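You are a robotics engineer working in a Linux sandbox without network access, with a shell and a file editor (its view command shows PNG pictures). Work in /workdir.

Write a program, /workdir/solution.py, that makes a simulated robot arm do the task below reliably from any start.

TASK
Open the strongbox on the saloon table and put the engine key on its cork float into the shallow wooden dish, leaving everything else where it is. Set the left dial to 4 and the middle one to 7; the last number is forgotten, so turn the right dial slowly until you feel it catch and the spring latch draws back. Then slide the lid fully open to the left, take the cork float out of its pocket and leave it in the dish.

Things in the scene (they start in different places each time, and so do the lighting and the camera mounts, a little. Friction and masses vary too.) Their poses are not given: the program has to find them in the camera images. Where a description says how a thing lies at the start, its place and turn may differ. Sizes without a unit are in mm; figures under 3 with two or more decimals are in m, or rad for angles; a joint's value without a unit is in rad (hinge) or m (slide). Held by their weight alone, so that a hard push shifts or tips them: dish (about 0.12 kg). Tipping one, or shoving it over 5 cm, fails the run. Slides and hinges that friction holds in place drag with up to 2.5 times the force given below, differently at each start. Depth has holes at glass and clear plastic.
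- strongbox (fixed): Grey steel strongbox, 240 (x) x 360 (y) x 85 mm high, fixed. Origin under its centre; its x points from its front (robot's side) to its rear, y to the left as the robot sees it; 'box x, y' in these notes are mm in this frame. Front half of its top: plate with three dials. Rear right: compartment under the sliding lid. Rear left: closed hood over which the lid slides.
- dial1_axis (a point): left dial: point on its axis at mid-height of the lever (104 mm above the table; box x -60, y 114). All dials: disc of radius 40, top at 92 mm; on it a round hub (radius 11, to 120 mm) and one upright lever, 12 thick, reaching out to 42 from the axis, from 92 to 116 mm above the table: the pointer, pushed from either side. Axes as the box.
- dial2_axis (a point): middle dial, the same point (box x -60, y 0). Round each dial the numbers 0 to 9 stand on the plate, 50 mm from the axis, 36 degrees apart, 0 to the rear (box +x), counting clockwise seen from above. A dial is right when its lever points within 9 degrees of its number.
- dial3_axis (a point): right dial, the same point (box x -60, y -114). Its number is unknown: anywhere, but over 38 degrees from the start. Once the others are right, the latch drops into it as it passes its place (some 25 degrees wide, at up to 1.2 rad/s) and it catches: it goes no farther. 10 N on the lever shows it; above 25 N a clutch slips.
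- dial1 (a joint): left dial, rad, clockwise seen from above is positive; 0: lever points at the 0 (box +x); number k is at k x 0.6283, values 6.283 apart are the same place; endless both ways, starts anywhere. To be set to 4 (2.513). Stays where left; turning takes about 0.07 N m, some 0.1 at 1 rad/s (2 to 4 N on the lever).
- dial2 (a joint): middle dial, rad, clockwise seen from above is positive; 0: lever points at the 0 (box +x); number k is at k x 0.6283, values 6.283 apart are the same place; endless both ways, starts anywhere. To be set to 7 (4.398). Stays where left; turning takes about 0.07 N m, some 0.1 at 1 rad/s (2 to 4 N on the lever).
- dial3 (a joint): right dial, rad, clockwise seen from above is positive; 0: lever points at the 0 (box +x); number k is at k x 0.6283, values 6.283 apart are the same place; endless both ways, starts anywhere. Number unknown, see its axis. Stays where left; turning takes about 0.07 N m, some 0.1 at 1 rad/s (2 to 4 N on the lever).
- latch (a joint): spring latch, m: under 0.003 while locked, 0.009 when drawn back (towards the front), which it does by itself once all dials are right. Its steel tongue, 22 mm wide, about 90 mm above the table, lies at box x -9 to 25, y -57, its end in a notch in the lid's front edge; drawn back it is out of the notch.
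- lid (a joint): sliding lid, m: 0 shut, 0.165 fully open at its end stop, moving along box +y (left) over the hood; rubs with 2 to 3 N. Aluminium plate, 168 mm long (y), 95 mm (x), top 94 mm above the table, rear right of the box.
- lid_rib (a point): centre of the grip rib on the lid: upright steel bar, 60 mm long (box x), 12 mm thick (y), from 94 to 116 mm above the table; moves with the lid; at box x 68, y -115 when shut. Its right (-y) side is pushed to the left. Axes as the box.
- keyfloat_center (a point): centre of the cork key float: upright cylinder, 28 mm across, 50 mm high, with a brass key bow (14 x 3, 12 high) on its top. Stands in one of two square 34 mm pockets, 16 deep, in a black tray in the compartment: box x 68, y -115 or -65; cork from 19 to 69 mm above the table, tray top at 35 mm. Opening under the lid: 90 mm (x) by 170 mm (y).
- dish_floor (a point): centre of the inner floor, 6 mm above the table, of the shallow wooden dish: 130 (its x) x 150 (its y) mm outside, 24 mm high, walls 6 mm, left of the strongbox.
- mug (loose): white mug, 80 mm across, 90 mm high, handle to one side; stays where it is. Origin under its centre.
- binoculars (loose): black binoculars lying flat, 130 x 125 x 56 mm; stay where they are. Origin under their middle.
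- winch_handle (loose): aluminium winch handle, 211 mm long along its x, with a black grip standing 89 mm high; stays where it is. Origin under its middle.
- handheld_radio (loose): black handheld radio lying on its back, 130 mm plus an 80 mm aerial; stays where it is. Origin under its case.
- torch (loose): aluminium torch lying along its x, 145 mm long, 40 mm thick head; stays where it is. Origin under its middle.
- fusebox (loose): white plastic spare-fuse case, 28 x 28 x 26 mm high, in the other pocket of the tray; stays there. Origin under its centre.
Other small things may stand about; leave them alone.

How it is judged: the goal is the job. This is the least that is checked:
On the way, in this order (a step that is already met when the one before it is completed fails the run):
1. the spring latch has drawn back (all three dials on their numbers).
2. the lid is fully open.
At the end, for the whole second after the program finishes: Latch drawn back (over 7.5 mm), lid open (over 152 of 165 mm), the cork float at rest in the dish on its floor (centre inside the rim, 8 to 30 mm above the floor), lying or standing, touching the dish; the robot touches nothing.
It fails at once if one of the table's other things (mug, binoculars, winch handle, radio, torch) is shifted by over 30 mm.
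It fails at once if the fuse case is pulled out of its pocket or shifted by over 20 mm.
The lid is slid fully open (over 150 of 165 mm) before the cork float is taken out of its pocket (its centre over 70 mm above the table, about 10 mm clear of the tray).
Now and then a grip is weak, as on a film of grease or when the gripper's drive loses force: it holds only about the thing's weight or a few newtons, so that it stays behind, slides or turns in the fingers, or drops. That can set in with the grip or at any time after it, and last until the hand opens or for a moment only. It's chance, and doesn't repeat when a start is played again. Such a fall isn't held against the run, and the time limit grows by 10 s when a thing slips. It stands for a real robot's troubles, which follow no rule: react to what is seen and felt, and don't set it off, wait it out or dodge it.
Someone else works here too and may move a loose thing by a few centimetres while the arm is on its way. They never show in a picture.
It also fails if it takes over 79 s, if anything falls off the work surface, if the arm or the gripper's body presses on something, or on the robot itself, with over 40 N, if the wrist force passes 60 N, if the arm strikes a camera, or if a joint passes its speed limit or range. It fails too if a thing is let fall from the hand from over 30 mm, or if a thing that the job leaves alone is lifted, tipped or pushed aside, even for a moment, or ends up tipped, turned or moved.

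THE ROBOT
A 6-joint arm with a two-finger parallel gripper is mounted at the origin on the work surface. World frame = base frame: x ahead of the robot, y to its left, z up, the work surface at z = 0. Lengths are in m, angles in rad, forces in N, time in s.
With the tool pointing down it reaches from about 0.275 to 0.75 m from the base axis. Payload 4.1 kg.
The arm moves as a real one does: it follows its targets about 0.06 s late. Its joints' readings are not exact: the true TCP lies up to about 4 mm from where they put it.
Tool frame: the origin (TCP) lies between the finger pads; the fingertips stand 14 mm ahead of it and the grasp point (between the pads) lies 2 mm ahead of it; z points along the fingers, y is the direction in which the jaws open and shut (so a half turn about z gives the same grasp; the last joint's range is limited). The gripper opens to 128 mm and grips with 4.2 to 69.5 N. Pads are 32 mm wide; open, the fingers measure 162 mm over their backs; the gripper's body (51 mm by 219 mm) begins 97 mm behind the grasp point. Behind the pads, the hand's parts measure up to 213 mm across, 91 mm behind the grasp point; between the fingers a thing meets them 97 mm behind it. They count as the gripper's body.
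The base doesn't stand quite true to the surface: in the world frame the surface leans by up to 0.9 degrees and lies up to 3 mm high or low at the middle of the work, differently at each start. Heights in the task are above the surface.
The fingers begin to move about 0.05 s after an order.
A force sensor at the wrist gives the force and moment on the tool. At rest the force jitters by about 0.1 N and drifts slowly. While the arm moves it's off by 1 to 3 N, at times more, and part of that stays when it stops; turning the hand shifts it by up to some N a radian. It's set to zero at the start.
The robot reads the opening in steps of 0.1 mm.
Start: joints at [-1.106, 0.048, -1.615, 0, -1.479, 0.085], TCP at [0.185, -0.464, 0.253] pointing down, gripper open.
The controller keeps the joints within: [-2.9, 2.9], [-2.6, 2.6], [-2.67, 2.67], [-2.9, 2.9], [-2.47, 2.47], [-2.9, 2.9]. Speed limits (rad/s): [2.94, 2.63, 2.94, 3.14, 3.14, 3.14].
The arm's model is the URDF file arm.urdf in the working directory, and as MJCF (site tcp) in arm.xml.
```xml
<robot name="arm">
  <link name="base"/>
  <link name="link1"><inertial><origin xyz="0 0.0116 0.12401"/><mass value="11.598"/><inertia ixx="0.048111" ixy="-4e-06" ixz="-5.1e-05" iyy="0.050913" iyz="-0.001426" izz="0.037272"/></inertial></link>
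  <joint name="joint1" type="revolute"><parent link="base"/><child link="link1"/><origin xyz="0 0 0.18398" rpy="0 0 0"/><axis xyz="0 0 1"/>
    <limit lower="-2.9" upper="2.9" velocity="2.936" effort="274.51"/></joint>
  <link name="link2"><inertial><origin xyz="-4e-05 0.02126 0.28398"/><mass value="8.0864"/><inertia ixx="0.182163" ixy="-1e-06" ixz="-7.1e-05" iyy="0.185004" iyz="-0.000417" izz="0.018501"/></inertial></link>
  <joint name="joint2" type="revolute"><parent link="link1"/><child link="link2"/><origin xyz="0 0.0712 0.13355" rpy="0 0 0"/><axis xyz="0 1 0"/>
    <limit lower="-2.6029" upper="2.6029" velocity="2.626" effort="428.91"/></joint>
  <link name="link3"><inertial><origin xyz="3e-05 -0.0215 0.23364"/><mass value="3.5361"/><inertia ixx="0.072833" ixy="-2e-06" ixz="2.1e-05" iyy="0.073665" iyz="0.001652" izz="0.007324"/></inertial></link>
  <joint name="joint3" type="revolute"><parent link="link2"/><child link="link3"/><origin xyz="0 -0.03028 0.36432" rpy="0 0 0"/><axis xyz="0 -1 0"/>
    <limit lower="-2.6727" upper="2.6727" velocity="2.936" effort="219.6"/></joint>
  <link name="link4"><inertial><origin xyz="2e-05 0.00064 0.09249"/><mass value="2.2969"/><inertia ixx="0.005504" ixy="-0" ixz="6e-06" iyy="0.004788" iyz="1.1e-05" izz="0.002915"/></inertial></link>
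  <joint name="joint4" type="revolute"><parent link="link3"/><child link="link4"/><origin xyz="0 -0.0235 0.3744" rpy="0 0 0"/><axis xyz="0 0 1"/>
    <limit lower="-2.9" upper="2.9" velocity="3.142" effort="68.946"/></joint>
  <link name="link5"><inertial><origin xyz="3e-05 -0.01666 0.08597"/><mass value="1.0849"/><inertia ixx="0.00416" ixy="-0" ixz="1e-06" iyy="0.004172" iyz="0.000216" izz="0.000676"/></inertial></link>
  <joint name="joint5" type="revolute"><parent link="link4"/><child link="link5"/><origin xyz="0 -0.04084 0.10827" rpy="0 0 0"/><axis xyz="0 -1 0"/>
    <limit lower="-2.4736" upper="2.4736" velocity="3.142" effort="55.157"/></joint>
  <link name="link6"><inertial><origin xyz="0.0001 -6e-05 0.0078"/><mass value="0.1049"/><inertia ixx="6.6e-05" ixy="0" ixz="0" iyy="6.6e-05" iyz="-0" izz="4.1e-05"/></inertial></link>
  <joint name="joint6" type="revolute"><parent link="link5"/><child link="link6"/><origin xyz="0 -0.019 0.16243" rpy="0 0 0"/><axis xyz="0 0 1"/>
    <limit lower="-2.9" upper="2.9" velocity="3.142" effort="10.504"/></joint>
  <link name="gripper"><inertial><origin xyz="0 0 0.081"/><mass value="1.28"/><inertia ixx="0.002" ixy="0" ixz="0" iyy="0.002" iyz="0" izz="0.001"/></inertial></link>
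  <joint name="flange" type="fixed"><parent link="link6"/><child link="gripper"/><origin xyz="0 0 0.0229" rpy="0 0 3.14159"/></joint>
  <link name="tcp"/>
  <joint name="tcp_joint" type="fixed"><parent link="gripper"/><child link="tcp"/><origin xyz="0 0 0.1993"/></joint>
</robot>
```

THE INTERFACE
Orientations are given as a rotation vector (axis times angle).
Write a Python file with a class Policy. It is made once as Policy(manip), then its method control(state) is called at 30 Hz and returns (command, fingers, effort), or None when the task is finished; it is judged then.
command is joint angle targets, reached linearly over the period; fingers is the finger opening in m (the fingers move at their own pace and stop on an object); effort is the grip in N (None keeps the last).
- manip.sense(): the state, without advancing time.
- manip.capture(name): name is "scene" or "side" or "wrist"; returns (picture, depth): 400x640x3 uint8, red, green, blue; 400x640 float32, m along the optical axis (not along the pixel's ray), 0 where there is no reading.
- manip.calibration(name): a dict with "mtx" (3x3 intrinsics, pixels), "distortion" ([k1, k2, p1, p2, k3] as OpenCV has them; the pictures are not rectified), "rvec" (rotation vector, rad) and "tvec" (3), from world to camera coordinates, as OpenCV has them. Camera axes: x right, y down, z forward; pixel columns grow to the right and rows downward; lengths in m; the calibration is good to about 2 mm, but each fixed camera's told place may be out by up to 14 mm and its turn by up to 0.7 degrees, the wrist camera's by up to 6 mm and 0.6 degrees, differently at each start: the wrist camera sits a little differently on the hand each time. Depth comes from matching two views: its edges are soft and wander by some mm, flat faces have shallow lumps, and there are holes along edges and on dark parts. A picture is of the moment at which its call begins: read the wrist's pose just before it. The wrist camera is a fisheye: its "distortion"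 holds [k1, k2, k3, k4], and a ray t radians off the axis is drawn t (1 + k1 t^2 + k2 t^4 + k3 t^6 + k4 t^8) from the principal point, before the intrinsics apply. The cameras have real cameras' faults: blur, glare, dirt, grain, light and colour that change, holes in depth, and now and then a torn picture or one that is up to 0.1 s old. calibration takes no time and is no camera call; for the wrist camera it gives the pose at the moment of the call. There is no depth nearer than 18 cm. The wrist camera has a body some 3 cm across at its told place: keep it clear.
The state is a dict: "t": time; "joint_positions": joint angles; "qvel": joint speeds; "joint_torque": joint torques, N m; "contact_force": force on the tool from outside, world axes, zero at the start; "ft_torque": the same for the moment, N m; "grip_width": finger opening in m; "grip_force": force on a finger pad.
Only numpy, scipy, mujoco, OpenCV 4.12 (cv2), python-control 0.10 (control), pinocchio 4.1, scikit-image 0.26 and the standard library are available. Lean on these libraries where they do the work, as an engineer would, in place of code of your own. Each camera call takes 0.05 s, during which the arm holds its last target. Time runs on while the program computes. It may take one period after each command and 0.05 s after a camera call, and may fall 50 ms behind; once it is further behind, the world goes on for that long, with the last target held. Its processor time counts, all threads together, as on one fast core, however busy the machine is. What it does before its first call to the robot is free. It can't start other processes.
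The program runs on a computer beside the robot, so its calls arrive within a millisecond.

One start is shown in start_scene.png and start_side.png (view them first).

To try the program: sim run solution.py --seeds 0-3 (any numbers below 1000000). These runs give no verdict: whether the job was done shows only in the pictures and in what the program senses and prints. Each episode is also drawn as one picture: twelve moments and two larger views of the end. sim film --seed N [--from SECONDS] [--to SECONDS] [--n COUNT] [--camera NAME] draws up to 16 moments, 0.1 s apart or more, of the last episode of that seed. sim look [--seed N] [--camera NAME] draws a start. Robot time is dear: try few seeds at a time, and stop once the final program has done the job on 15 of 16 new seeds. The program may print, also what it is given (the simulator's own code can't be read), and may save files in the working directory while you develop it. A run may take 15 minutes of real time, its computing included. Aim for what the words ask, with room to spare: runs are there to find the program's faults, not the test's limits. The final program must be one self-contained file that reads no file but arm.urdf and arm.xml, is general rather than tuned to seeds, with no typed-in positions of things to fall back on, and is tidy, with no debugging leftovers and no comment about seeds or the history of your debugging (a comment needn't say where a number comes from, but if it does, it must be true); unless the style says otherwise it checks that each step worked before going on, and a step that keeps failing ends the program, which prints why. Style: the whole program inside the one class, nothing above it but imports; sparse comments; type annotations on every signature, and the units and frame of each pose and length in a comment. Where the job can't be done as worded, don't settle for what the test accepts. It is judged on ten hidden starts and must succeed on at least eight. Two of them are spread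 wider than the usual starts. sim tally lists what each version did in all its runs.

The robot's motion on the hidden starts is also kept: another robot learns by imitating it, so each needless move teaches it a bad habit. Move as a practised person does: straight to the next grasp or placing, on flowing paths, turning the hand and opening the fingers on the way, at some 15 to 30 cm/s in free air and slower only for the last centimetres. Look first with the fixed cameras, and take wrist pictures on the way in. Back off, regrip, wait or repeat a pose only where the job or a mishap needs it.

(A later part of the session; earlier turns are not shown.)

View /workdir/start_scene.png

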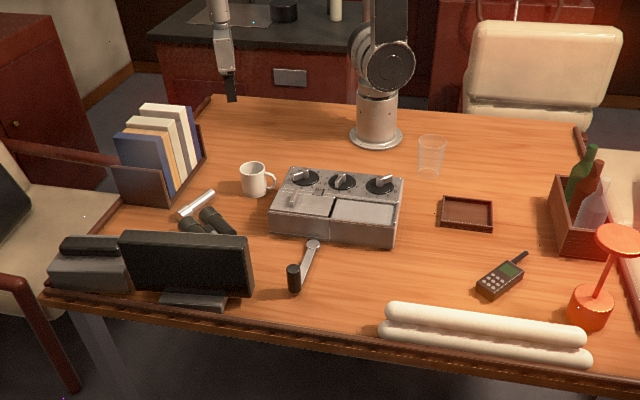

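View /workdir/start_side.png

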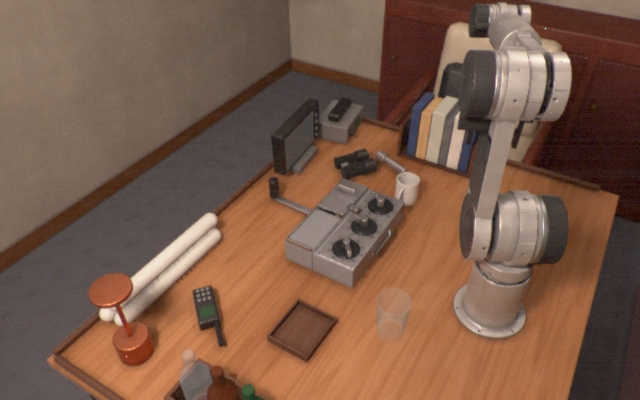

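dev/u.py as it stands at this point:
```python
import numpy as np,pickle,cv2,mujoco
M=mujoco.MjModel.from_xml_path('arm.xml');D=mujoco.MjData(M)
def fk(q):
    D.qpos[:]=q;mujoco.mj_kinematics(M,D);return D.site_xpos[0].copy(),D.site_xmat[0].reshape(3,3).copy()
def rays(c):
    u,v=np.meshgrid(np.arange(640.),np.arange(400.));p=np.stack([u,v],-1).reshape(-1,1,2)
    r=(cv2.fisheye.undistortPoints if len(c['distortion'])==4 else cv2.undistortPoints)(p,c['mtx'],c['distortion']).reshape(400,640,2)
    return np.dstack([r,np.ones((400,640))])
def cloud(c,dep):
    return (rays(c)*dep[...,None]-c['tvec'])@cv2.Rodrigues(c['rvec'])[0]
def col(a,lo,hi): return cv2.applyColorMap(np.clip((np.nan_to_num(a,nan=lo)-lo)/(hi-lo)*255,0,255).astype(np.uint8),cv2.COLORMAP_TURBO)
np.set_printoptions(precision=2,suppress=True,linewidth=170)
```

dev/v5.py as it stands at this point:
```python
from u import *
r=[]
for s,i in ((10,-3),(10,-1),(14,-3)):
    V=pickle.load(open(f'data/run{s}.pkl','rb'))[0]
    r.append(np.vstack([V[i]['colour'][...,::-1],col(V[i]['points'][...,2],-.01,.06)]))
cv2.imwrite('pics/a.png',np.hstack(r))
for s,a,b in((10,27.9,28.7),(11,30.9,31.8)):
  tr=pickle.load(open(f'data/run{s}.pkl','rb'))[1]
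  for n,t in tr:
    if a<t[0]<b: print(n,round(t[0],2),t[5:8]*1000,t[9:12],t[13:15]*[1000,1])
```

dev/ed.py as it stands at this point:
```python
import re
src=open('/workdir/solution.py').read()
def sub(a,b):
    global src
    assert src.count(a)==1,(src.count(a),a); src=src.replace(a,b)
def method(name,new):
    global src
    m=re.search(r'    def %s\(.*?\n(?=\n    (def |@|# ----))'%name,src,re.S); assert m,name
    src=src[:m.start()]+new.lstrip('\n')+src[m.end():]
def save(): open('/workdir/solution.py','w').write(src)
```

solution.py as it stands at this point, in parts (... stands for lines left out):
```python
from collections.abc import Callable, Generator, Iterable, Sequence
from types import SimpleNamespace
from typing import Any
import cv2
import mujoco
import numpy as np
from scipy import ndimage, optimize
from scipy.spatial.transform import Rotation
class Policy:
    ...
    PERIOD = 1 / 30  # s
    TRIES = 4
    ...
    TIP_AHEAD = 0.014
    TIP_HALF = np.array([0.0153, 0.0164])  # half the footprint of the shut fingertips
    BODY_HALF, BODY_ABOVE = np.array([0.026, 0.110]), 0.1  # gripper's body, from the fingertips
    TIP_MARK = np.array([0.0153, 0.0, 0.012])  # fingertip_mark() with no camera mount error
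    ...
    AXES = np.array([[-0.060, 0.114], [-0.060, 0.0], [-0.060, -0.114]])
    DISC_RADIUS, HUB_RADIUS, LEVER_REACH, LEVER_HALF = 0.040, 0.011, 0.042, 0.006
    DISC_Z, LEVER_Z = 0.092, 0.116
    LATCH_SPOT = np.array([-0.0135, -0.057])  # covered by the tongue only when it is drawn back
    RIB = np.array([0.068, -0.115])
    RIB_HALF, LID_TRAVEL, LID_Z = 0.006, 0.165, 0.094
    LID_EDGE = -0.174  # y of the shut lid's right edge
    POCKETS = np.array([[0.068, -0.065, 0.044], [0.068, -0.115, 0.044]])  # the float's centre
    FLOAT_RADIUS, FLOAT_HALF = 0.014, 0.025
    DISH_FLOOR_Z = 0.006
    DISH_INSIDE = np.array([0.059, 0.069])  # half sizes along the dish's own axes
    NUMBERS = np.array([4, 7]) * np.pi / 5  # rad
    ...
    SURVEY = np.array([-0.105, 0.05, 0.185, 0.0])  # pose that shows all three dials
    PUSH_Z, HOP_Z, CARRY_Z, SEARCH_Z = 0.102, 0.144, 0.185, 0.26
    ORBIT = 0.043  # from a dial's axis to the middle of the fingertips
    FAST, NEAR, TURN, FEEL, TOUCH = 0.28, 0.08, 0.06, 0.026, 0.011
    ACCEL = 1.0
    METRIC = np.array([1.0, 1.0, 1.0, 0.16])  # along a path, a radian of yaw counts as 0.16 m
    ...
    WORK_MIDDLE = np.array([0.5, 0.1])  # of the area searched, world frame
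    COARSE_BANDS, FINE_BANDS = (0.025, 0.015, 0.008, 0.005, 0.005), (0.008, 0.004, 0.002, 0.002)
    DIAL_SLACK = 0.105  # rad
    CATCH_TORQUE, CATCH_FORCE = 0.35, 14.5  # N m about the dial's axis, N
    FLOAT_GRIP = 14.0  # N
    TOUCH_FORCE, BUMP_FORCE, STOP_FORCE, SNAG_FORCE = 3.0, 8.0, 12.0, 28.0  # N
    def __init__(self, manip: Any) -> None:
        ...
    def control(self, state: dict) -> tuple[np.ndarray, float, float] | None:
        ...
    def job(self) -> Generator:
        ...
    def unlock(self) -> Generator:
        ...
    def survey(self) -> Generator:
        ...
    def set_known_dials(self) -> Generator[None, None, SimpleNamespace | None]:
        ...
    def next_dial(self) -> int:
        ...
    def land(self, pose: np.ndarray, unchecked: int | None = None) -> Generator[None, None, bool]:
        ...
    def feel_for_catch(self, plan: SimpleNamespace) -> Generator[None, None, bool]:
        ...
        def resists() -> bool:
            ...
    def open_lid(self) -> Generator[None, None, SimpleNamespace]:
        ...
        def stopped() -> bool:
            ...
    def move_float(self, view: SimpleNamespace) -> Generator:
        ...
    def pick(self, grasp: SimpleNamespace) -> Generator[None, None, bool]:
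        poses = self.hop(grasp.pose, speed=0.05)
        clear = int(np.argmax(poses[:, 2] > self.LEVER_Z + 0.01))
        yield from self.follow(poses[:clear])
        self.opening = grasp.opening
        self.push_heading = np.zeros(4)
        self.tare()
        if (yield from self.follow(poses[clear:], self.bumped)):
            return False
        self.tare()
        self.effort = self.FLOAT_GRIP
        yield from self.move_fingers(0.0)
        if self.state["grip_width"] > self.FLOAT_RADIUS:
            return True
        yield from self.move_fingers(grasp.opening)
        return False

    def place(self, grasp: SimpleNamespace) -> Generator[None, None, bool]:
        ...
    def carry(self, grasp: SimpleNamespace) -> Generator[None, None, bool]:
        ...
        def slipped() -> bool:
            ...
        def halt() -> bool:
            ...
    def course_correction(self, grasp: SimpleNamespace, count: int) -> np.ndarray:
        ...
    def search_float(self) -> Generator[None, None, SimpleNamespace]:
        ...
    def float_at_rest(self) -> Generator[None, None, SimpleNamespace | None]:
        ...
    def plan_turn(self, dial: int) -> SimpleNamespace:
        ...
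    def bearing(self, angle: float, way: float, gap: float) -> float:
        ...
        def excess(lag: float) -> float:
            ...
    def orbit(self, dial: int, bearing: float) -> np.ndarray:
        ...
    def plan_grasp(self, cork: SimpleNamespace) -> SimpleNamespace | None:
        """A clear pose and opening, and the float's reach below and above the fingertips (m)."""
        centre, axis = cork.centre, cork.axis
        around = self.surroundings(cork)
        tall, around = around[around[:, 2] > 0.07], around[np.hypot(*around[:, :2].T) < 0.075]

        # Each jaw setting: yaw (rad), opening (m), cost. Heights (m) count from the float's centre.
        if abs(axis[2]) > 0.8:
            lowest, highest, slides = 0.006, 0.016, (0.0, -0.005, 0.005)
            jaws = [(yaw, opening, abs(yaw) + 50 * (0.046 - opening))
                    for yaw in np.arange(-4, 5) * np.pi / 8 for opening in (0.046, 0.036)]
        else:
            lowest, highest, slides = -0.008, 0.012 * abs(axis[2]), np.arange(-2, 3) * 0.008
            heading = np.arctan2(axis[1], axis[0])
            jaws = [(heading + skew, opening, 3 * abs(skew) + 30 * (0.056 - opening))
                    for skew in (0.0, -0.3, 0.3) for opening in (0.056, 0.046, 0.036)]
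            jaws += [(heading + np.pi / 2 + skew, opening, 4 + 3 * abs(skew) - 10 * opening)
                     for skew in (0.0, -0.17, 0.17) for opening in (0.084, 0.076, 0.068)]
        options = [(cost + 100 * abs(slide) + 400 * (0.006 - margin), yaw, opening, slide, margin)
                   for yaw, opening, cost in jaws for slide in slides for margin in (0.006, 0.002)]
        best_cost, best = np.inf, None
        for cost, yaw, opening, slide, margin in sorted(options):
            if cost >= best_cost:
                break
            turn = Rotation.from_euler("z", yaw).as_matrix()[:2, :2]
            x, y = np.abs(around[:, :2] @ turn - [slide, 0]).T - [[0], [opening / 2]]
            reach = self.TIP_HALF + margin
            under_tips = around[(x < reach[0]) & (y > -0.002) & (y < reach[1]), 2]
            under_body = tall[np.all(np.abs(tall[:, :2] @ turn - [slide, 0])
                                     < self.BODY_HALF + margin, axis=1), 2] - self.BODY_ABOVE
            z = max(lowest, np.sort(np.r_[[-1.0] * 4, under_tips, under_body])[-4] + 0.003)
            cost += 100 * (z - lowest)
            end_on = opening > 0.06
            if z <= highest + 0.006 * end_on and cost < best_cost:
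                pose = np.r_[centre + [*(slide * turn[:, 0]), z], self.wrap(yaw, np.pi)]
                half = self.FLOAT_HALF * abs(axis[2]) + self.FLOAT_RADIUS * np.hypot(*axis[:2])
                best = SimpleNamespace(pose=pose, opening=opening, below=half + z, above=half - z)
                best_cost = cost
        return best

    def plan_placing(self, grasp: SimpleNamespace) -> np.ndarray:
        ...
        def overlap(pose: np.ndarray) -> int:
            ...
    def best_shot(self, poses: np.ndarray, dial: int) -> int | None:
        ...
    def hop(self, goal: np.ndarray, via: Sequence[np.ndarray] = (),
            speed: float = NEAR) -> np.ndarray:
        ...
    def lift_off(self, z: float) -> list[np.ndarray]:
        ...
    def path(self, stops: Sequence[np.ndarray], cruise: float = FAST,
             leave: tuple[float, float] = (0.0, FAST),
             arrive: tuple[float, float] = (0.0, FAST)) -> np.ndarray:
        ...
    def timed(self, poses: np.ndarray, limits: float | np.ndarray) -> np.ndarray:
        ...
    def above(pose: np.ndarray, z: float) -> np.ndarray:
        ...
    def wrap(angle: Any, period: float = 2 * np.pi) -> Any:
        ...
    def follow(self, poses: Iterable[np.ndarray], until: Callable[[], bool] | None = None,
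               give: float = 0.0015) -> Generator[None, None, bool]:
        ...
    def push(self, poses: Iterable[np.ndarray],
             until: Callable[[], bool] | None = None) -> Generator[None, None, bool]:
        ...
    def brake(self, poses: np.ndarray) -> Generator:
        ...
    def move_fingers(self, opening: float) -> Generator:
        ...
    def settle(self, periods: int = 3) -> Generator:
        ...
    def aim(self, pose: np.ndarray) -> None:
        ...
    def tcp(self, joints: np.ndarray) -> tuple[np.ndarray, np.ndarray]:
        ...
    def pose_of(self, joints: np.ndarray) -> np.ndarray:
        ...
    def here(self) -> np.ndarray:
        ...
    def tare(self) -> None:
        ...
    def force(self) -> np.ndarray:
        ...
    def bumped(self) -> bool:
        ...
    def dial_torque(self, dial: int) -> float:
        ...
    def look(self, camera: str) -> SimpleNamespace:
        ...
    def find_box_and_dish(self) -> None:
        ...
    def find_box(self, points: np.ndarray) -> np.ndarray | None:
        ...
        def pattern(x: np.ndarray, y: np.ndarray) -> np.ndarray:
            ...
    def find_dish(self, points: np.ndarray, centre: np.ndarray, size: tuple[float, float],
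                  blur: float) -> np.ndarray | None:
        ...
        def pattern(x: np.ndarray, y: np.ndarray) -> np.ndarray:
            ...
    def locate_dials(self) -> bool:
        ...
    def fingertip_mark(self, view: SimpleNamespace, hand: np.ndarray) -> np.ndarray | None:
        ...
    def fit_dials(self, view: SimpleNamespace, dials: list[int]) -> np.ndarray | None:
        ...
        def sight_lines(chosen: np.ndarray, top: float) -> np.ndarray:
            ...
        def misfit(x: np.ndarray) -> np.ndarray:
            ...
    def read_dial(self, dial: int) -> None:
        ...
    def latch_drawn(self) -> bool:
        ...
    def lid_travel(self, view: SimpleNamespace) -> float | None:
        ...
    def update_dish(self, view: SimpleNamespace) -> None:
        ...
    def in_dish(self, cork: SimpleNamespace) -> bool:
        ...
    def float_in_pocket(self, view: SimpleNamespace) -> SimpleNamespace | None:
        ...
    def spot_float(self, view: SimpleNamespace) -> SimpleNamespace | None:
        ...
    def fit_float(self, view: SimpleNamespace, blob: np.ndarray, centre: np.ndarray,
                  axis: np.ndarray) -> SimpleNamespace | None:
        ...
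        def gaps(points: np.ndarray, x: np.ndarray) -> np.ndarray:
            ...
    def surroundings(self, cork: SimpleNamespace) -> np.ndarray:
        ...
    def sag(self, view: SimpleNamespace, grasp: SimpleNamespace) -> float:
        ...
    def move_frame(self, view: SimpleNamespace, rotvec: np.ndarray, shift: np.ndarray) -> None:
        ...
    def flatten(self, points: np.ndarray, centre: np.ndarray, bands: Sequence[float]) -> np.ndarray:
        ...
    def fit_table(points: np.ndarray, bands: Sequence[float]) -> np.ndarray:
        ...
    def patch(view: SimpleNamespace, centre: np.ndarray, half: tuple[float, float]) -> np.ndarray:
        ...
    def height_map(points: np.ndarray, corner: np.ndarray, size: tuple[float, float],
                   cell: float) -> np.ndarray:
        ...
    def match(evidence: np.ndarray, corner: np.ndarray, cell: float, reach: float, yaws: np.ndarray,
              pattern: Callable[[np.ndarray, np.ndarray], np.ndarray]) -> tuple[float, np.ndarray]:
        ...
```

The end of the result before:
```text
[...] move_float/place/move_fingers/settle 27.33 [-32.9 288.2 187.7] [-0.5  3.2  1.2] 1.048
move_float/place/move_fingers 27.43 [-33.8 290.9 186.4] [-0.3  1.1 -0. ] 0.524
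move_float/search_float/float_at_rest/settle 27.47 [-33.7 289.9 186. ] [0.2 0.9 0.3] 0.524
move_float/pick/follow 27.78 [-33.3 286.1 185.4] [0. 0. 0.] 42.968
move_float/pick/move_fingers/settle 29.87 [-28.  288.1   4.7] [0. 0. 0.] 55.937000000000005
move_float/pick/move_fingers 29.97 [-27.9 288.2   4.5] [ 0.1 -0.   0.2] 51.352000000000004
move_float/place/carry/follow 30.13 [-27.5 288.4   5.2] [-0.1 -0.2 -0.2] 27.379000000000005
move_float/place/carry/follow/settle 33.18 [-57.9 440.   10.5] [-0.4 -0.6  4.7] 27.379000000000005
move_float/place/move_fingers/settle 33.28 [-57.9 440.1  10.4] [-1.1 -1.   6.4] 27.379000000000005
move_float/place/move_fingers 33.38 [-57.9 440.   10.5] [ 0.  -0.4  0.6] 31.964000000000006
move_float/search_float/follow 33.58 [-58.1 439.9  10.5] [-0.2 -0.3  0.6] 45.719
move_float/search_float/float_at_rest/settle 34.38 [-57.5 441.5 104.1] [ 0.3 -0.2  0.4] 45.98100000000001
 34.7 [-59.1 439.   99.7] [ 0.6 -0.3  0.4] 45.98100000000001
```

```bash
cd /workdir; cat > dev/v5.py <<'E'
from u import *
V,tr,R,p,d=pickle.load(open('data/run35.pkl','rb'));print(p,R@[-.027,.285,0]+p,np.degrees(np.arctan2(R[1,0],R[0,0])))
for n,t in tr:
    if 29.3<t[0]<30.4: print(n[11:],round(t[0],2),t[3]*1000//.1/10,t[5:8]*1000,t[9:12],t[13:15]*[1000,1])
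cv2.imwrite('pics/a.png',np.hstack([np.vstack([V[i]['colour'][...,::-1],col(V[i]['points'][...,2],-.01,.03)]) for i in(-4,-3,-1)]))
E
python3 dev/v5.py; ls pics
```

View /workdir/pics/a.png

```text
[ 0.5  -0.02 -0.  ] [0.46 0.26 0.  ] 1.7445474354085722
pick/follow 29.33 23.2 [-29.02 285.27  26.92] [ 1.38  0.65 -0.59] [55.94  0.  ]
pick/follow 29.37 21.3 [-28.71 285.66  24.43] [ 0.74 -0.13 -0.79] [55.94  0.  ]
pick/follow 29.4 19.6 [-28.2  286.24  22.71] [-0.15 -0.04 -0.47] [55.94  0.  ]
pick/follow 29.43 17.9 [-27.54 286.93  21.54] [-0.08 -0.05 -0.38] [55.94  0.  ]
pick/follow 29.47 16.2 [-26.83 287.64  20.7 ] [ 0.12  0.24 -0.32] [55.94  0.  ]
pick/follow 29.5 14.6 [-26.2  288.27  19.93] [-0.23 -0.98 -0.31] [55.94  0.  ]
pick/follow 29.53 12.9 [-25.71 288.81  19.1 ] [-0.15 -0.26  0.6 ] [55.94  0.  ]
pick/follow 29.57 11.3 [-25.4  289.19  18.04] [-0.24 -0.21  0.72] [55.94  0.  ]
pick/follow 29.6 9.7 [-25.29 289.41  16.72] [-0.18  0.2   0.51] [55.94  0.  ]
pick/follow 29.63 8.4 [-25.35 289.5   15.13] [0.31 0.11 0.21] [55.94  0.  ]
pick/follow 29.67 7.3 [-25.6  289.43  13.31] [-0.48  0.28  0.27] [55.94  0.  ]
pick/follow 29.7 6.5 [-26.   289.25  11.4 ] [-0.92 -0.08  0.37] [55.94  0.  ]
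pick/follow 29.73 5.9 [-26.49 288.99   9.51] [-0.42 -0.32  0.06] [55.94  0.  ]
pick/follow 29.77 5.5 [-26.99 288.7    7.8 ] [ 0.38 -0.4  -0.08] [55.94  0.  ]
pick/follow 29.8 5.3 [-27.45 288.44   6.37] [ 0.06 -0.65 -0.39] [55.94  0.  ]
pick/follow 29.83 5.3 [-27.77 288.25   5.33] [-0.03 -0.21  0.13] [55.94  0.  ]
pick/move_fingers/settle 29.87 5.3 [-27.98 288.12   4.67] [0. 0. 0.] [55.94  0.  ]
pick/move_fingers/settle 29.9 5.3 [-28.03 288.09   4.4 ] [ 0.33  0.04 -0.12] [55.94  0.  ]
pick/move_fingers/settle 29.93 5.3 [-27.97 288.14   4.41] [0.46 0.14 0.42] [55.15  0.  ]
pick/move_fingers 29.97 5.3 [-27.93 288.17   4.48] [ 0.12 -0.01  0.21] [51.35  0.  ]
pick/move_fingers 30.0 5.3 [-27.85 288.22   4.62] [-0.   -0.07  0.38] [45.98  0.  ]
pick/move_fingers 30.03 5.3 [-27.77 288.28   4.78] [0.09 0.11 0.55] [39.69  0.  ]
pick/move_fingers 30.07 5.3 [-27.69 288.34   4.94] [0.21 0.08 0.48] [33.01  0.  ]
pick/move_fingers 30.1 5.3 [-27.6  288.41   5.09] [-0.42 -0.04  0.13] [27.51 14.21]
place/carry/follow 30.13 5.7 [-27.54 288.44   5.2 ] [-0.08 -0.2  -0.17] [27.38 14.  ]
place/carry/follow 30.17 6.4 [-27.51 288.47   5.28] [ 0.22  0.25 -0.27] [27.38 14.  ]
place/carry/follow 30.2 7.5 [-27.42 288.52   5.4 ] [ 0.08  0.07 -0.41] [27.38 14.  ]
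place/carry/follow 30.23 8.9 [-27.35 288.57   5.65] [ 0.4   0.58 -0.69] [27.38 14.  ]
place/carry/follow 30.27 10.8 [-27.51 288.5    6.16] [ 0.15  0.3  -0.84] [27.38 14.  ]
place/carry/follow 30.3 13.0 [-27.8  288.32   7.02] [ 0.51  0.13 -0.52] [27.38 14.  ]
place/carry/follow 30.33 15.7 [-28.08 288.17   8.32] [ 0.13  0.13 -0.56] [27.38 14.  ]
place/carry/follow 30.37 18.9 [-28.28 288.08  10.1 ] [ 0.2   0.27 -0.43] [27.38 14.  ]
a.png
b.png
film_11_0.png
film_11_1.png
film_11_2.png
film_14_2.png
film_14_3.png
film_14_4.png
film_17_0.png
film_17_1.png
film_17_2.png
film_21_3.png
film_21_4.png
film_21_5.png
film_21_6.png
film_27_10.png
film_27_11.png
film_27_12.png
film_27_13.png
film_27_14.png
film_27_15.png
film_35_20.png
film_35_21.png
film_35_22.png
film_35_23.png
film_35_24.png
film_35_25.png
film_35_26.png
film_35_27.png
film_43_30.png
film_43_31.png
film_43_32.png
film_43_33.png
film_43_34.png
film_43_35.png
film_43_36.png
film_43_37.png
film_44_33.png
film_46_35.png
film_46_36.png
```

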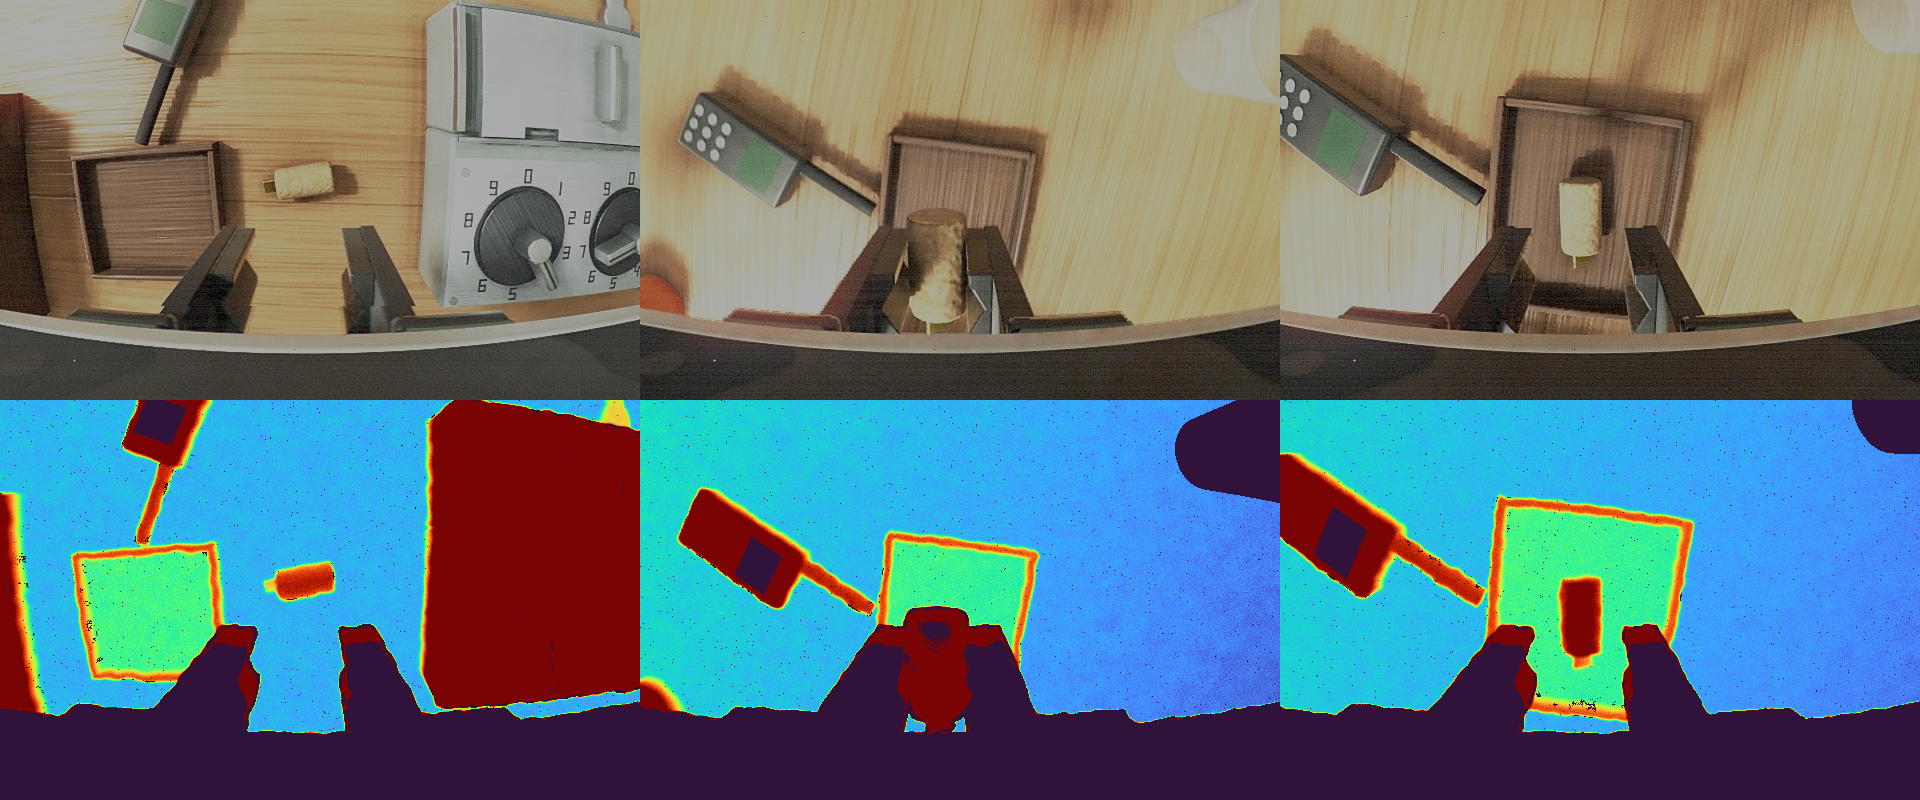

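```bash
cd /workdir; cat > dev/e6.py <<'E'
from ed import *
sub('''        if (yield from self.follow(poses[clear:], self.bumped)):
            return False
''','''        bumped = yield from self.follow(poses[clear:], self.bumped)
        if bumped and self.here()[2] > grasp.pose[2] + 0.005:
            return False
''')
sub("-0.008, 0.012 * abs","-0.007, 0.012 * abs")
save()
E
grep -q "bumped = yield" solution.py || python3 dev/e6.py; awk 'length>100{print FILENAME":"FNR": "length}' solution.py; sed -n 1,470p solution.py
```

```text
solution.py:371: 101
solution.py:593: 101
solution.py:600: 101
solution.py:691: 103
solution.py:811: 103
from collections.abc import Callable, Generator, Iterable, Sequence
from types import SimpleNamespace
from typing import Any

import cv2
import mujoco
import numpy as np
from scipy import ndimage, optimize
from scipy.spatial.transform import Rotation


class Policy:
    """Opens the strongbox with the shut fingertips and sets the cork float down in the dish.

    Units are m, rad, N and s. Unless marked otherwise, points and poses are in the box frame:
    origin on the table under the box's centre, x to its rear, y to its left, z up. Until the
    box is found that frame is the world frame. A pose is (x, y, z, yaw) of the middle of the
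    fingertips, hand pointing down. Dial angles and bearings run clockwise from box +x.
    """

    PERIOD = 1 / 30  # s
    TRIES = 4

    # Hand; m, tool frame.
    TIP_AHEAD = 0.014
    TIP_HALF = np.array([0.0153, 0.0164])  # half the footprint of the shut fingertips
    BODY_HALF, BODY_ABOVE = np.array([0.026, 0.110]), 0.1  # gripper's body, from the fingertips
    TIP_MARK = np.array([0.0153, 0.0, 0.012])  # fingertip_mark() with no camera mount error

    # Scene; m, box frame.
    AXES = np.array([[-0.060, 0.114], [-0.060, 0.0], [-0.060, -0.114]])
    DISC_RADIUS, HUB_RADIUS, LEVER_REACH, LEVER_HALF = 0.040, 0.011, 0.042, 0.006
    DISC_Z, LEVER_Z = 0.092, 0.116
    LATCH_SPOT = np.array([-0.0135, -0.057])  # covered by the tongue only when it is drawn back
    RIB = np.array([0.068, -0.115])
    RIB_HALF, LID_TRAVEL, LID_Z = 0.006, 0.165, 0.094
    LID_EDGE = -0.174  # y of the shut lid's right edge
    POCKETS = np.array([[0.068, -0.065, 0.044], [0.068, -0.115, 0.044]])  # the float's centre
    FLOAT_RADIUS, FLOAT_HALF = 0.014, 0.025
    DISH_FLOOR_Z = 0.006
    DISH_INSIDE = np.array([0.059, 0.069])  # half sizes along the dish's own axes
    NUMBERS = np.array([4, 7]) * np.pi / 5  # rad

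    # Motion; m in the box frame, m/s, m/s^2.
    SURVEY = np.array([-0.105, 0.05, 0.185, 0.0])  # pose that shows all three dials
    PUSH_Z, HOP_Z, CARRY_Z, SEARCH_Z = 0.102, 0.144, 0.185, 0.26
    ORBIT = 0.043  # from a dial's axis to the middle of the fingertips
    FAST, NEAR, TURN, FEEL, TOUCH = 0.28, 0.08, 0.06, 0.026, 0.011
    ACCEL = 1.0
    METRIC = np.array([1.0, 1.0, 1.0, 0.16])  # along a path, a radian of yaw counts as 0.16 m

    # Fitting the table's plane; m.
    WORK_MIDDLE = np.array([0.5, 0.1])  # of the area searched, world frame
    COARSE_BANDS, FINE_BANDS = (0.025, 0.015, 0.008, 0.005, 0.005), (0.008, 0.004, 0.002, 0.002)

    DIAL_SLACK = 0.105  # rad
    CATCH_TORQUE, CATCH_FORCE = 0.35, 14.5  # N m about the dial's axis, N
    FLOAT_GRIP = 14.0  # N
    TOUCH_FORCE, BUMP_FORCE, STOP_FORCE, SNAG_FORCE = 3.0, 8.0, 12.0, 28.0  # N

    def __init__(self, manip: Any) -> None:
        cv2.setNumThreads(1)
        self.manip = manip
        self.model = mujoco.MjModel.from_xml_path("arm.xml")
        self.data = mujoco.MjData(self.model)
        self.state: dict = {}
        self.joints = np.zeros(6)
        self.opening, self.effort = 0.0, 20.0  # m, N
        self.force_zero, self.torque_zero = np.zeros(3), np.zeros(3)  # world axes
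        self.rays: dict[str, np.ndarray] = {}
        self.mount_error = np.zeros(3)  # of the wrist camera; m, tool frame
        self.hand_mask = np.zeros((0, 0), bool)
        self.box_rot, self.box_pos = np.eye(3), np.zeros(3)  # box frame in the world frame; m
        self.dish = np.zeros(3)  # (x, y, yaw); m, rad, box frame
        self.tall = np.zeros((0, 2))  # (x, y) of tall things left of the box; m, box frame
        self.push_heading = np.zeros(4)  # unit direction of the last push, box frame
        self.angles = np.zeros(3)
        self.steps = self.job()

    def control(self, state: dict) -> tuple[np.ndarray, float, float] | None:
        self.state = state
        try:
            next(self.steps)
        except StopIteration:
            return None
        except RuntimeError as reason:
            print(f"Gave up at {state['t']:.1f} s: {reason}")
            return None
        return self.joints, self.opening, self.effort

    # ---- The job ----

    def job(self) -> Generator:
        self.joints = np.array(self.state["joint_positions"])
        self.find_box_and_dish()
        yield from self.unlock()
        view = yield from self.open_lid()
        yield from self.move_float(view)
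        print(f"Done at {self.state['t']:.1f} s: the float is in the dish.")

    def unlock(self) -> Generator:
        for _ in range(self.TRIES):
            yield from self.survey()
            plan = yield from self.set_known_dials()
            if plan is not None and (yield from self.feel_for_catch(plan)):
                return
        raise RuntimeError("the dials could not be set so that the latch draws back")

    def survey(self) -> Generator:
        for _ in range(self.TRIES):
            yield from self.follow(self.path([*self.lift_off(self.HOP_Z), self.SURVEY]))
            yield from self.settle()
            if self.locate_dials() or self.locate_dials():
                return
        raise RuntimeError("the wrist camera cannot make out the dials")

    def set_known_dials(self) -> Generator[None, None, SimpleNamespace | None]:
        """Sets the left and middle dials and lands beside the right lever; returns its plan."""
        unchecked = None
        for _ in range(3 + self.TRIES):
            dial = self.next_dial()
            plan = self.plan_turn(dial)
            if not (yield from self.land(plan.poses[0], unchecked)):
                return None
            if self.next_dial() != dial:
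                unchecked = None
            elif dial == 2:
                return plan
            else:
                yield from self.push(self.timed(plan.poses, self.TURN))
                self.angles[dial], unchecked = self.NUMBERS[dial], dial
        return None

    def next_dial(self) -> int:
        wrong = np.abs(self.wrap(self.NUMBERS - self.angles[:2])) > self.DIAL_SLACK
        return int(np.argmax([*wrong, True]))

    def land(self, pose: np.ndarray, unchecked: int | None = None) -> Generator[None, None, bool]:
        """Hops to a pose, reading dial `unchecked` on the way; False if the fingers bump."""
        poses = self.hop(pose)
        if unchecked is not None:
            shot = self.best_shot(poses, unchecked)
            if shot is None:
                # m, box frame: in front of the dial and to its right
                lookout = np.r_[self.AXES[unchecked] + [-0.015, -0.055], self.HOP_Z, 0.0]
                poses = self.hop(pose, [lookout])
                shot = int(np.linalg.norm(poses - lookout, axis=1).argmin())
            yield from self.follow(poses[:shot + 1])
            self.read_dial(unchecked)
            poses = poses[shot + 1:]
        if (yield from self.follow(poses, self.bumped)):
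            return False
        self.tare()
        return True

    def feel_for_catch(self, plan: SimpleNamespace) -> Generator[None, None, bool]:
        """Turns the right dial until it resists; True once the latch is seen drawn back."""
        poses, firmness = iter(self.timed(plan.poses, self.FEEL)), 1.0

        def resists() -> bool:
            return (plan.way * self.dial_torque(2) > firmness * self.CATCH_TORQUE
                    or np.linalg.norm(self.force()) > firmness * self.CATCH_FORCE)

        for _ in range(self.TRIES):
            caught = yield from self.push(poses, resists)
            if self.latch_drawn() or self.latch_drawn():
                return True
            rest = list(poses)
            if not caught or len(rest) < 10:
                break
            poses = iter(self.timed(np.vstack([self.pose_of(self.joints), rest]), self.FEEL))
            firmness += 0.15
        return False

    def open_lid(self) -> Generator[None, None, SimpleNamespace]:
        """Pushes the rib to the end stop; returns the picture that shows the lid open."""
        touch = np.r_[self.RIB - [0, self.RIB_HALF + self.TIP_HALF[1]], self.PUSH_Z, 0.0]
        left, travel = np.array([0.0, 1.0, 0.0, 0.0]), 0.0

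        def stopped() -> bool:
            near_end = self.here()[1] - touch[1] > self.LID_TRAVEL - 0.006
            return -self.force()[1] > self.STOP_FORCE * (1.0 if near_end else 1.6)

        for _ in range(self.TRIES):
            if (yield from self.land(touch + (travel - 0.007) * left)):
                poses = self.path([touch + (self.LID_TRAVEL + 0.004) * left], cruise=0.16,
                                  leave=(0.009, 0.04), arrive=(0.007, self.TOUCH))
                yield from self.push(poses, stopped)
            for _ in range(self.TRIES):
                view = self.look("wrist")
                travel = self.lid_travel(view) or travel
                if travel > self.LID_TRAVEL - 0.007:
                    return view
        raise RuntimeError("the lid does not open fully")

    def move_float(self, view: SimpleNamespace) -> Generator:
        cork = self.float_in_pocket(view) or self.float_in_pocket(self.look("wrist"))
        cork = cork or (yield from self.search_float())
        for _ in range(self.TRIES + 1):
            grasp = self.plan_grasp(cork)
            if grasp and (yield from self.pick(grasp)) and not (yield from self.place(grasp)):
                self.opening = grasp.opening
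            cork = yield from self.search_float()
            if self.in_dish(cork):
                return
        raise RuntimeError("the float could not be brought into the dish" if grasp
                           else "the float lies where the fingers cannot get round it")

    def pick(self, grasp: SimpleNamespace) -> Generator[None, None, bool]:
        poses = self.hop(grasp.pose, speed=0.05)
        clear = int(np.argmax(poses[:, 2] > self.LEVER_Z + 0.01))
        yield from self.follow(poses[:clear])
        self.opening = grasp.opening
        self.push_heading = np.zeros(4)
        self.tare()
        bumped = yield from self.follow(poses[clear:], self.bumped)
        if bumped and self.here()[2] > grasp.pose[2] + 0.005:
            return False
        self.tare()
        self.effort = self.FLOAT_GRIP
        yield from self.move_fingers(0.0)
        if self.state["grip_width"] > self.FLOAT_RADIUS:
            return True
        yield from self.move_fingers(grasp.opening)
        return False

    def place(self, grasp: SimpleNamespace) -> Generator[None, None, bool]:
        """Sets the float down in the dish; False if it is lost on the way."""
        while not (yield from self.carry(grasp)):
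            yield from self.move_fingers(0.0)
            if self.state["grip_width"] < 0.002:
                return False
        yield from self.move_fingers(max(self.state["grip_width"] + 0.016, 0.046))
        return True

    def carry(self, grasp: SimpleNamespace) -> Generator[None, None, bool]:
        """Lowers the float onto the dish's floor; halts and returns False if the jaws close in."""
        touchdown, width = self.plan_placing(grasp), self.state["grip_width"]
        goal = self.above(touchdown, touchdown[2] - 0.004)
        poses = self.path([*self.lift_off(self.CARRY_Z), self.above(goal, self.CARRY_Z), goal],
                          leave=(0.012, self.NEAR), arrive=(0.009, self.TOUCH))
        shot = np.flatnonzero(poses[:, 2] > self.CARRY_Z - 0.025)[-1]

        def slipped() -> bool:
            return self.state["grip_width"] < max(width - 0.003, 0.002)

        def halt() -> bool:
            expected = self.here()[2] < poses[-1, 2] + 0.009
            return slipped() or self.bumped() or (expected and self.force()[2] > self.TOUCH_FORCE)

        for i, pose in enumerate(poses[:shot]):
            yield from self.follow([pose])
            if slipped():
                yield from self.brake(poses[i:])
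                return False
        poses[shot:, :3] += self.course_correction(grasp, len(poses) - shot)
        yield from self.follow(poses[shot:], halt, give=0.0005)
        return not slipped()

    def course_correction(self, grasp: SimpleNamespace, count: int) -> np.ndarray:
        """Smoothly growing offsets (m) that allow for a moved dish and a float that has slid."""
        view, before = self.look("wrist"), self.dish
        self.update_dish(view)
        share = np.sin(np.pi / 2 * np.minimum(np.linspace(0, 2, count), 1)) ** 2
        return np.outer(share, np.r_[self.dish[:2] - before[:2], self.sag(view, grasp)])

    def search_float(self) -> Generator[None, None, SimpleNamespace]:
        """Rises clear and looks down; failing that, looks from higher up and then round the box."""
        here = self.here()
        over_box = np.all(np.abs(here[:2]) < [0.15, 0.21])
        if stops := self.lift_off(self.HOP_Z if over_box else self.PUSH_Z):
            yield from self.follow(self.path(stops))
        if cork := (yield from self.float_at_rest()):
            return cork
        round_box = [[-0.15, 0.25], [0.12, 0.25], [0.12, -0.2], [-0.15, -0.2]]  # m, box frame
        for spot in [here[:2] - [0.05, 0.0], *round_box]:
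            world = self.box_rot @ np.r_[spot, self.SEARCH_Z] + self.box_pos  # m, world frame
            world[:2] *= np.clip(np.hypot(*world[:2]), 0.32, 0.68) / np.hypot(*world[:2])
            pose = np.r_[(world - self.box_pos) @ self.box_rot, 0.0]
            yield from self.follow(self.path([*self.lift_off(self.CARRY_Z), pose]))
            if cork := (yield from self.float_at_rest()):
                return cork
        raise RuntimeError("the float is nowhere to be seen")

    def float_at_rest(self) -> Generator[None, None, SimpleNamespace | None]:
        """The float, once two wrist pictures agree on its place; None if it is out of view."""
        before, misses = None, 0
        for _ in range(25):
            yield from self.settle(6 if before and abs(before.axis[2]) < 0.95 else 2)
            cork = self.spot_float(self.look("wrist"))
            if cork and before and np.linalg.norm(cork.centre - before.centre) < 0.0025:
                return cork
            before, misses = cork, misses + (cork is None)
            if misses > 2:
                break
        return None

    # ---- Planning ----

    def plan_turn(self, dial: int) -> SimpleNamespace:
        """Poses round a dial that push its lever, and their way (+1 is clockwise)."""
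        angle, gap = self.angles[dial], 0.006  # rad, m
        if dial < 2:
            turn = self.wrap(self.NUMBERS[dial] - angle)
        else:
            here = self.pose_of(self.joints)
            turn = 2 * np.pi * min((1, -1), key=lambda way: np.linalg.norm(
                self.orbit(dial, self.bearing(angle, way, gap)) - here))
        way = np.sign(turn)
        arc = np.linspace(self.bearing(angle, way, gap), self.bearing(angle + turn, way, 0.0), 200)
        return SimpleNamespace(poses=np.array([self.orbit(dial, b) for b in arc]), way=way)

    def bearing(self, angle: float, way: float, gap: float) -> float:
        """Bearing at which the fingertips trail a lever at `angle` by `gap` (m)."""
        along = np.array([np.cos(angle), -np.sin(angle)])
        face = (np.linspace(0, self.LEVER_REACH, 85)[:, None] * along
                + way * self.LEVER_HALF * np.array([-along[1], along[0]]))

        def excess(lag: float) -> float:
            centre = self.ORBIT * np.array([np.cos(angle - way * lag), -np.sin(angle - way * lag)])
            return (np.abs(face - centre) - self.TIP_HALF).max(axis=1).min() - gap

        return angle - way * optimize.brentq(excess, 0.2, 1.5)

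    def orbit(self, dial: int, bearing: float) -> np.ndarray:
        offset = self.ORBIT * np.array([np.cos(bearing), -np.sin(bearing)])
        return np.r_[self.AXES[dial] + offset, self.PUSH_Z, 0.0]

    def plan_grasp(self, cork: SimpleNamespace) -> SimpleNamespace | None:
        """A clear pose and opening, and the float's reach below and above the fingertips (m)."""
        centre, axis = cork.centre, cork.axis
        around = self.surroundings(cork)
        tall, around = around[around[:, 2] > 0.07], around[np.hypot(*around[:, :2].T) < 0.075]

        # Each jaw setting: yaw (rad), opening (m), cost. Heights (m) count from the float's centre.
        if abs(axis[2]) > 0.8:
            lowest, highest, slides = 0.006, 0.016, (0.0, -0.005, 0.005)
            jaws = [(yaw, opening, abs(yaw) + 50 * (0.046 - opening))
                    for yaw in np.arange(-4, 5) * np.pi / 8 for opening in (0.046, 0.036)]
        else:
            lowest, highest, slides = -0.007, 0.012 * abs(axis[2]), np.arange(-2, 3) * 0.008
            heading = np.arctan2(axis[1], axis[0])
            jaws = [(heading + skew, opening, 3 * abs(skew) + 30 * (0.056 - opening))
                    for skew in (0.0, -0.3, 0.3) for opening in (0.056, 0.046, 0.036)]
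            jaws += [(heading + np.pi / 2 + skew, opening, 4 + 3 * abs(skew) - 10 * opening)
                     for skew in (0.0, -0.17, 0.17) for opening in (0.084, 0.076, 0.068)]
        options = [(cost + 100 * abs(slide) + 400 * (0.006 - margin), yaw, opening, slide, margin)
                   for yaw, opening, cost in jaws for slide in slides for margin in (0.006, 0.002)]
        best_cost, best = np.inf, None
        for cost, yaw, opening, slide, margin in sorted(options):
            if cost >= best_cost:
                break
            turn = Rotation.from_euler("z", yaw).as_matrix()[:2, :2]
            x, y = np.abs(around[:, :2] @ turn - [slide, 0]).T - [[0], [opening / 2]]
            reach = self.TIP_HALF + margin
            under_tips = around[(x < reach[0]) & (y > -0.002) & (y < reach[1]), 2]
            under_body = tall[np.all(np.abs(tall[:, :2] @ turn - [slide, 0])
                                     < self.BODY_HALF + margin, axis=1), 2] - self.BODY_ABOVE
            z = max(lowest, np.sort(np.r_[[-1.0] * 4, under_tips, under_body])[-4] + 0.003)
            cost += 100 * (z - lowest)
            end_on = opening > 0.06
            if z <= highest + 0.006 * end_on and cost < best_cost:
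                pose = np.r_[centre + [*(slide * turn[:, 0]), z], self.wrap(yaw, np.pi)]
                half = self.FLOAT_HALF * abs(axis[2]) + self.FLOAT_RADIUS * np.hypot(*axis[:2])
                best = SimpleNamespace(pose=pose, opening=opening, below=half + z, above=half - z)
                best_cost = cost
        return best

    def plan_placing(self, grasp: SimpleNamespace) -> np.ndarray:
        """Touchdown pose in the dish that keeps the gripper's body clear of tall things."""
        poses = [np.array([self.dish[0], self.dish[1] - shift, self.DISH_FLOOR_Z + grasp.below, yaw])
                 for yaw in sorted([grasp.pose[3], *np.linspace(-1.5, 1.5, 9)],
                                   key=lambda yaw: abs(yaw - grasp.pose[3]))
                 for shift in (0.0, 0.02)]

        def overlap(pose: np.ndarray) -> int:
            turn = Rotation.from_euler("z", pose[3]).as_matrix()[:2, :2]
            inside = np.all(np.abs((self.tall - pose[:2]) @ turn) < self.BODY_HALF + 0.025, axis=1)
            return inside.sum() // 10

        return min(poses, key=overlap)

    def best_shot(self, poses: np.ndarray, dial: int) -> int | None:
        """Index of the slowest of the poses from which the wrist camera sees the whole lever."""
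        along = np.array([np.cos(self.angles[dial]), -np.sin(self.angles[dial]), 0.0])
        lever = np.r_[self.AXES[dial], self.LEVER_Z] + np.outer([-0.004, 0.018, 0.038], along)
        shifted = lever - (poses[:, None, :3] - self.here()[:3])
        world = shifted.reshape(-1, 1, 3) @ self.box_rot.T + self.box_pos
        told = self.manip.calibration("wrist")
        pixels = cv2.fisheye.projectPoints(world, told["rvec"], told["tvec"], told["mtx"],
                                           told["distortion"])[0].reshape(-1, 2)
        hidden = ndimage.map_coordinates(self.hand_mask, pixels.T[::-1], order=0, cval=1)
        too_near = poses[:, 2] < self.LEVER_Z
        hidden = hidden.reshape(len(poses), -1).any(axis=1) | too_near
        lagging = np.convolve(hidden, np.ones(4))[:len(poses)] > 0
        speed = np.linalg.norm(np.gradient(poses, axis=0), axis=1)
        return None if lagging.all() else int(np.where(lagging, np.inf, speed).argmin())

    def hop(self, goal: np.ndarray, via: Sequence[np.ndarray] = (),
            speed: float = NEAR) -> np.ndarray:
        """Path over the tops of the levers and down to a pose, arriving at `speed` (m/s)."""
        z = max(self.HOP_Z, goal[2] + self.HOP_Z - self.PUSH_Z)
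        descent = self.above(goal, max(z, self.pose_of(self.joints)[2] - 0.05))
        return self.path([*self.lift_off(z), *via, descent, goal], arrive=(0.018, speed))

    def lift_off(self, z: float) -> list[np.ndarray]:
        """The stop, if one is needed, that raises the hand to z (m), easing off what it pushed."""
        here = self.pose_of(self.joints)
        return [self.above(here, z) - 0.005 * self.push_heading] if here[2] < z - 0.005 else []

    def path(self, stops: Sequence[np.ndarray], cruise: float = FAST,
             leave: tuple[float, float] = (0.0, FAST),
             arrive: tuple[float, float] = (0.0, FAST)) -> np.ndarray:
        """One pose a period from the present target past the stops, with rounded corners.

        `leave` and `arrive` are the length (m) and speed (m/s) of a slow stretch at either end.
        """
        corners = np.vstack([self.pose_of(self.joints), *stops])
        legs = np.diff(corners, axis=0)
        cuts = legs * np.minimum(0.5, 0.08 / (np.linalg.norm(legs[:, :3], axis=1) + 1e-9))[:, None]
        u = np.linspace(0, 1, 200)[:, None]
        bends = [corner - (1 - u) ** 2 * before + u**2 * after
                 for corner, before, after in zip(corners[1:], cuts, cuts[1:])]
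        curve = np.vstack([corners[0], *bends, corners[-1]])
        marks = np.r_[0, np.cumsum(np.linalg.norm(np.diff(curve, axis=0) * self.METRIC, axis=1))]
        gone = np.linspace(0, marks[-1], 300)
        poses = np.column_stack([np.interp(gone, marks, column) for column in curve.T])
        limits = np.minimum(leave[1] + 6 * np.maximum(gone - leave[0], 0),
                            arrive[1] + 6 * np.maximum(gone[::-1] - arrive[0], 0))
        return self.timed(poses, np.minimum(limits, cruise))

    def timed(self, poses: np.ndarray, limits: float | np.ndarray) -> np.ndarray:
        """Resamples poses to one a period, from rest to rest, within the speed limits (m/s)."""
        steps = np.diff(poses, axis=0) * self.METRIC
        lengths = np.linalg.norm(steps, axis=1) + 1e-9
        bend = np.linalg.norm(np.diff(steps / lengths[:, None], axis=0), axis=1) / lengths[1:]
        speed = np.minimum(limits, np.r_[0, np.sqrt(self.ACCEL / (bend + 1e-6)), 0])
        gain = 2 * self.ACCEL * np.r_[0, np.cumsum(lengths)]
        speed = np.sqrt(np.min(speed**2 + np.abs(gain[:, None] - gain), axis=1))
        times = np.r_[0, np.cumsum(2 * lengths / (speed[1:] + speed[:-1]))]
        ticks = self.PERIOD * np.arange(-1, times[-1] / self.PERIOD + 4)
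        sampled = np.column_stack([np.interp(ticks, times, column) for column in poses.T])
        return ndimage.uniform_filter1d(sampled, 7, axis=0, mode="nearest")

    @staticmethod
    def above(pose: np.ndarray, z: float) -> np.ndarray:
        return np.r_[pose[:2], z, pose[3]]

    @staticmethod
    def wrap(angle: Any, period: float = 2 * np.pi) -> Any:
        return (angle + period / 2) % period - period / 2

    # ---- Arm ----

    def follow(self, poses: Iterable[np.ndarray], until: Callable[[], bool] | None = None,
               give: float = 0.0015) -> Generator[None, None, bool]:
        """Runs through the poses; if `until` cuts that short, gives way (m) and returns True."""
        for pose in poses:
            self.aim(pose)
            yield
            force = self.force()
            cut_short = until is not None and until()
            if cut_short or np.linalg.norm(force) > self.SNAG_FORCE:
                self.aim(self.here() + np.r_[give * force / max(np.linalg.norm(force), 5.0), 0.0])
                yield from self.settle()
                if cut_short:
                    return True
                raise RuntimeError("the hand is blocked")
        return False
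```

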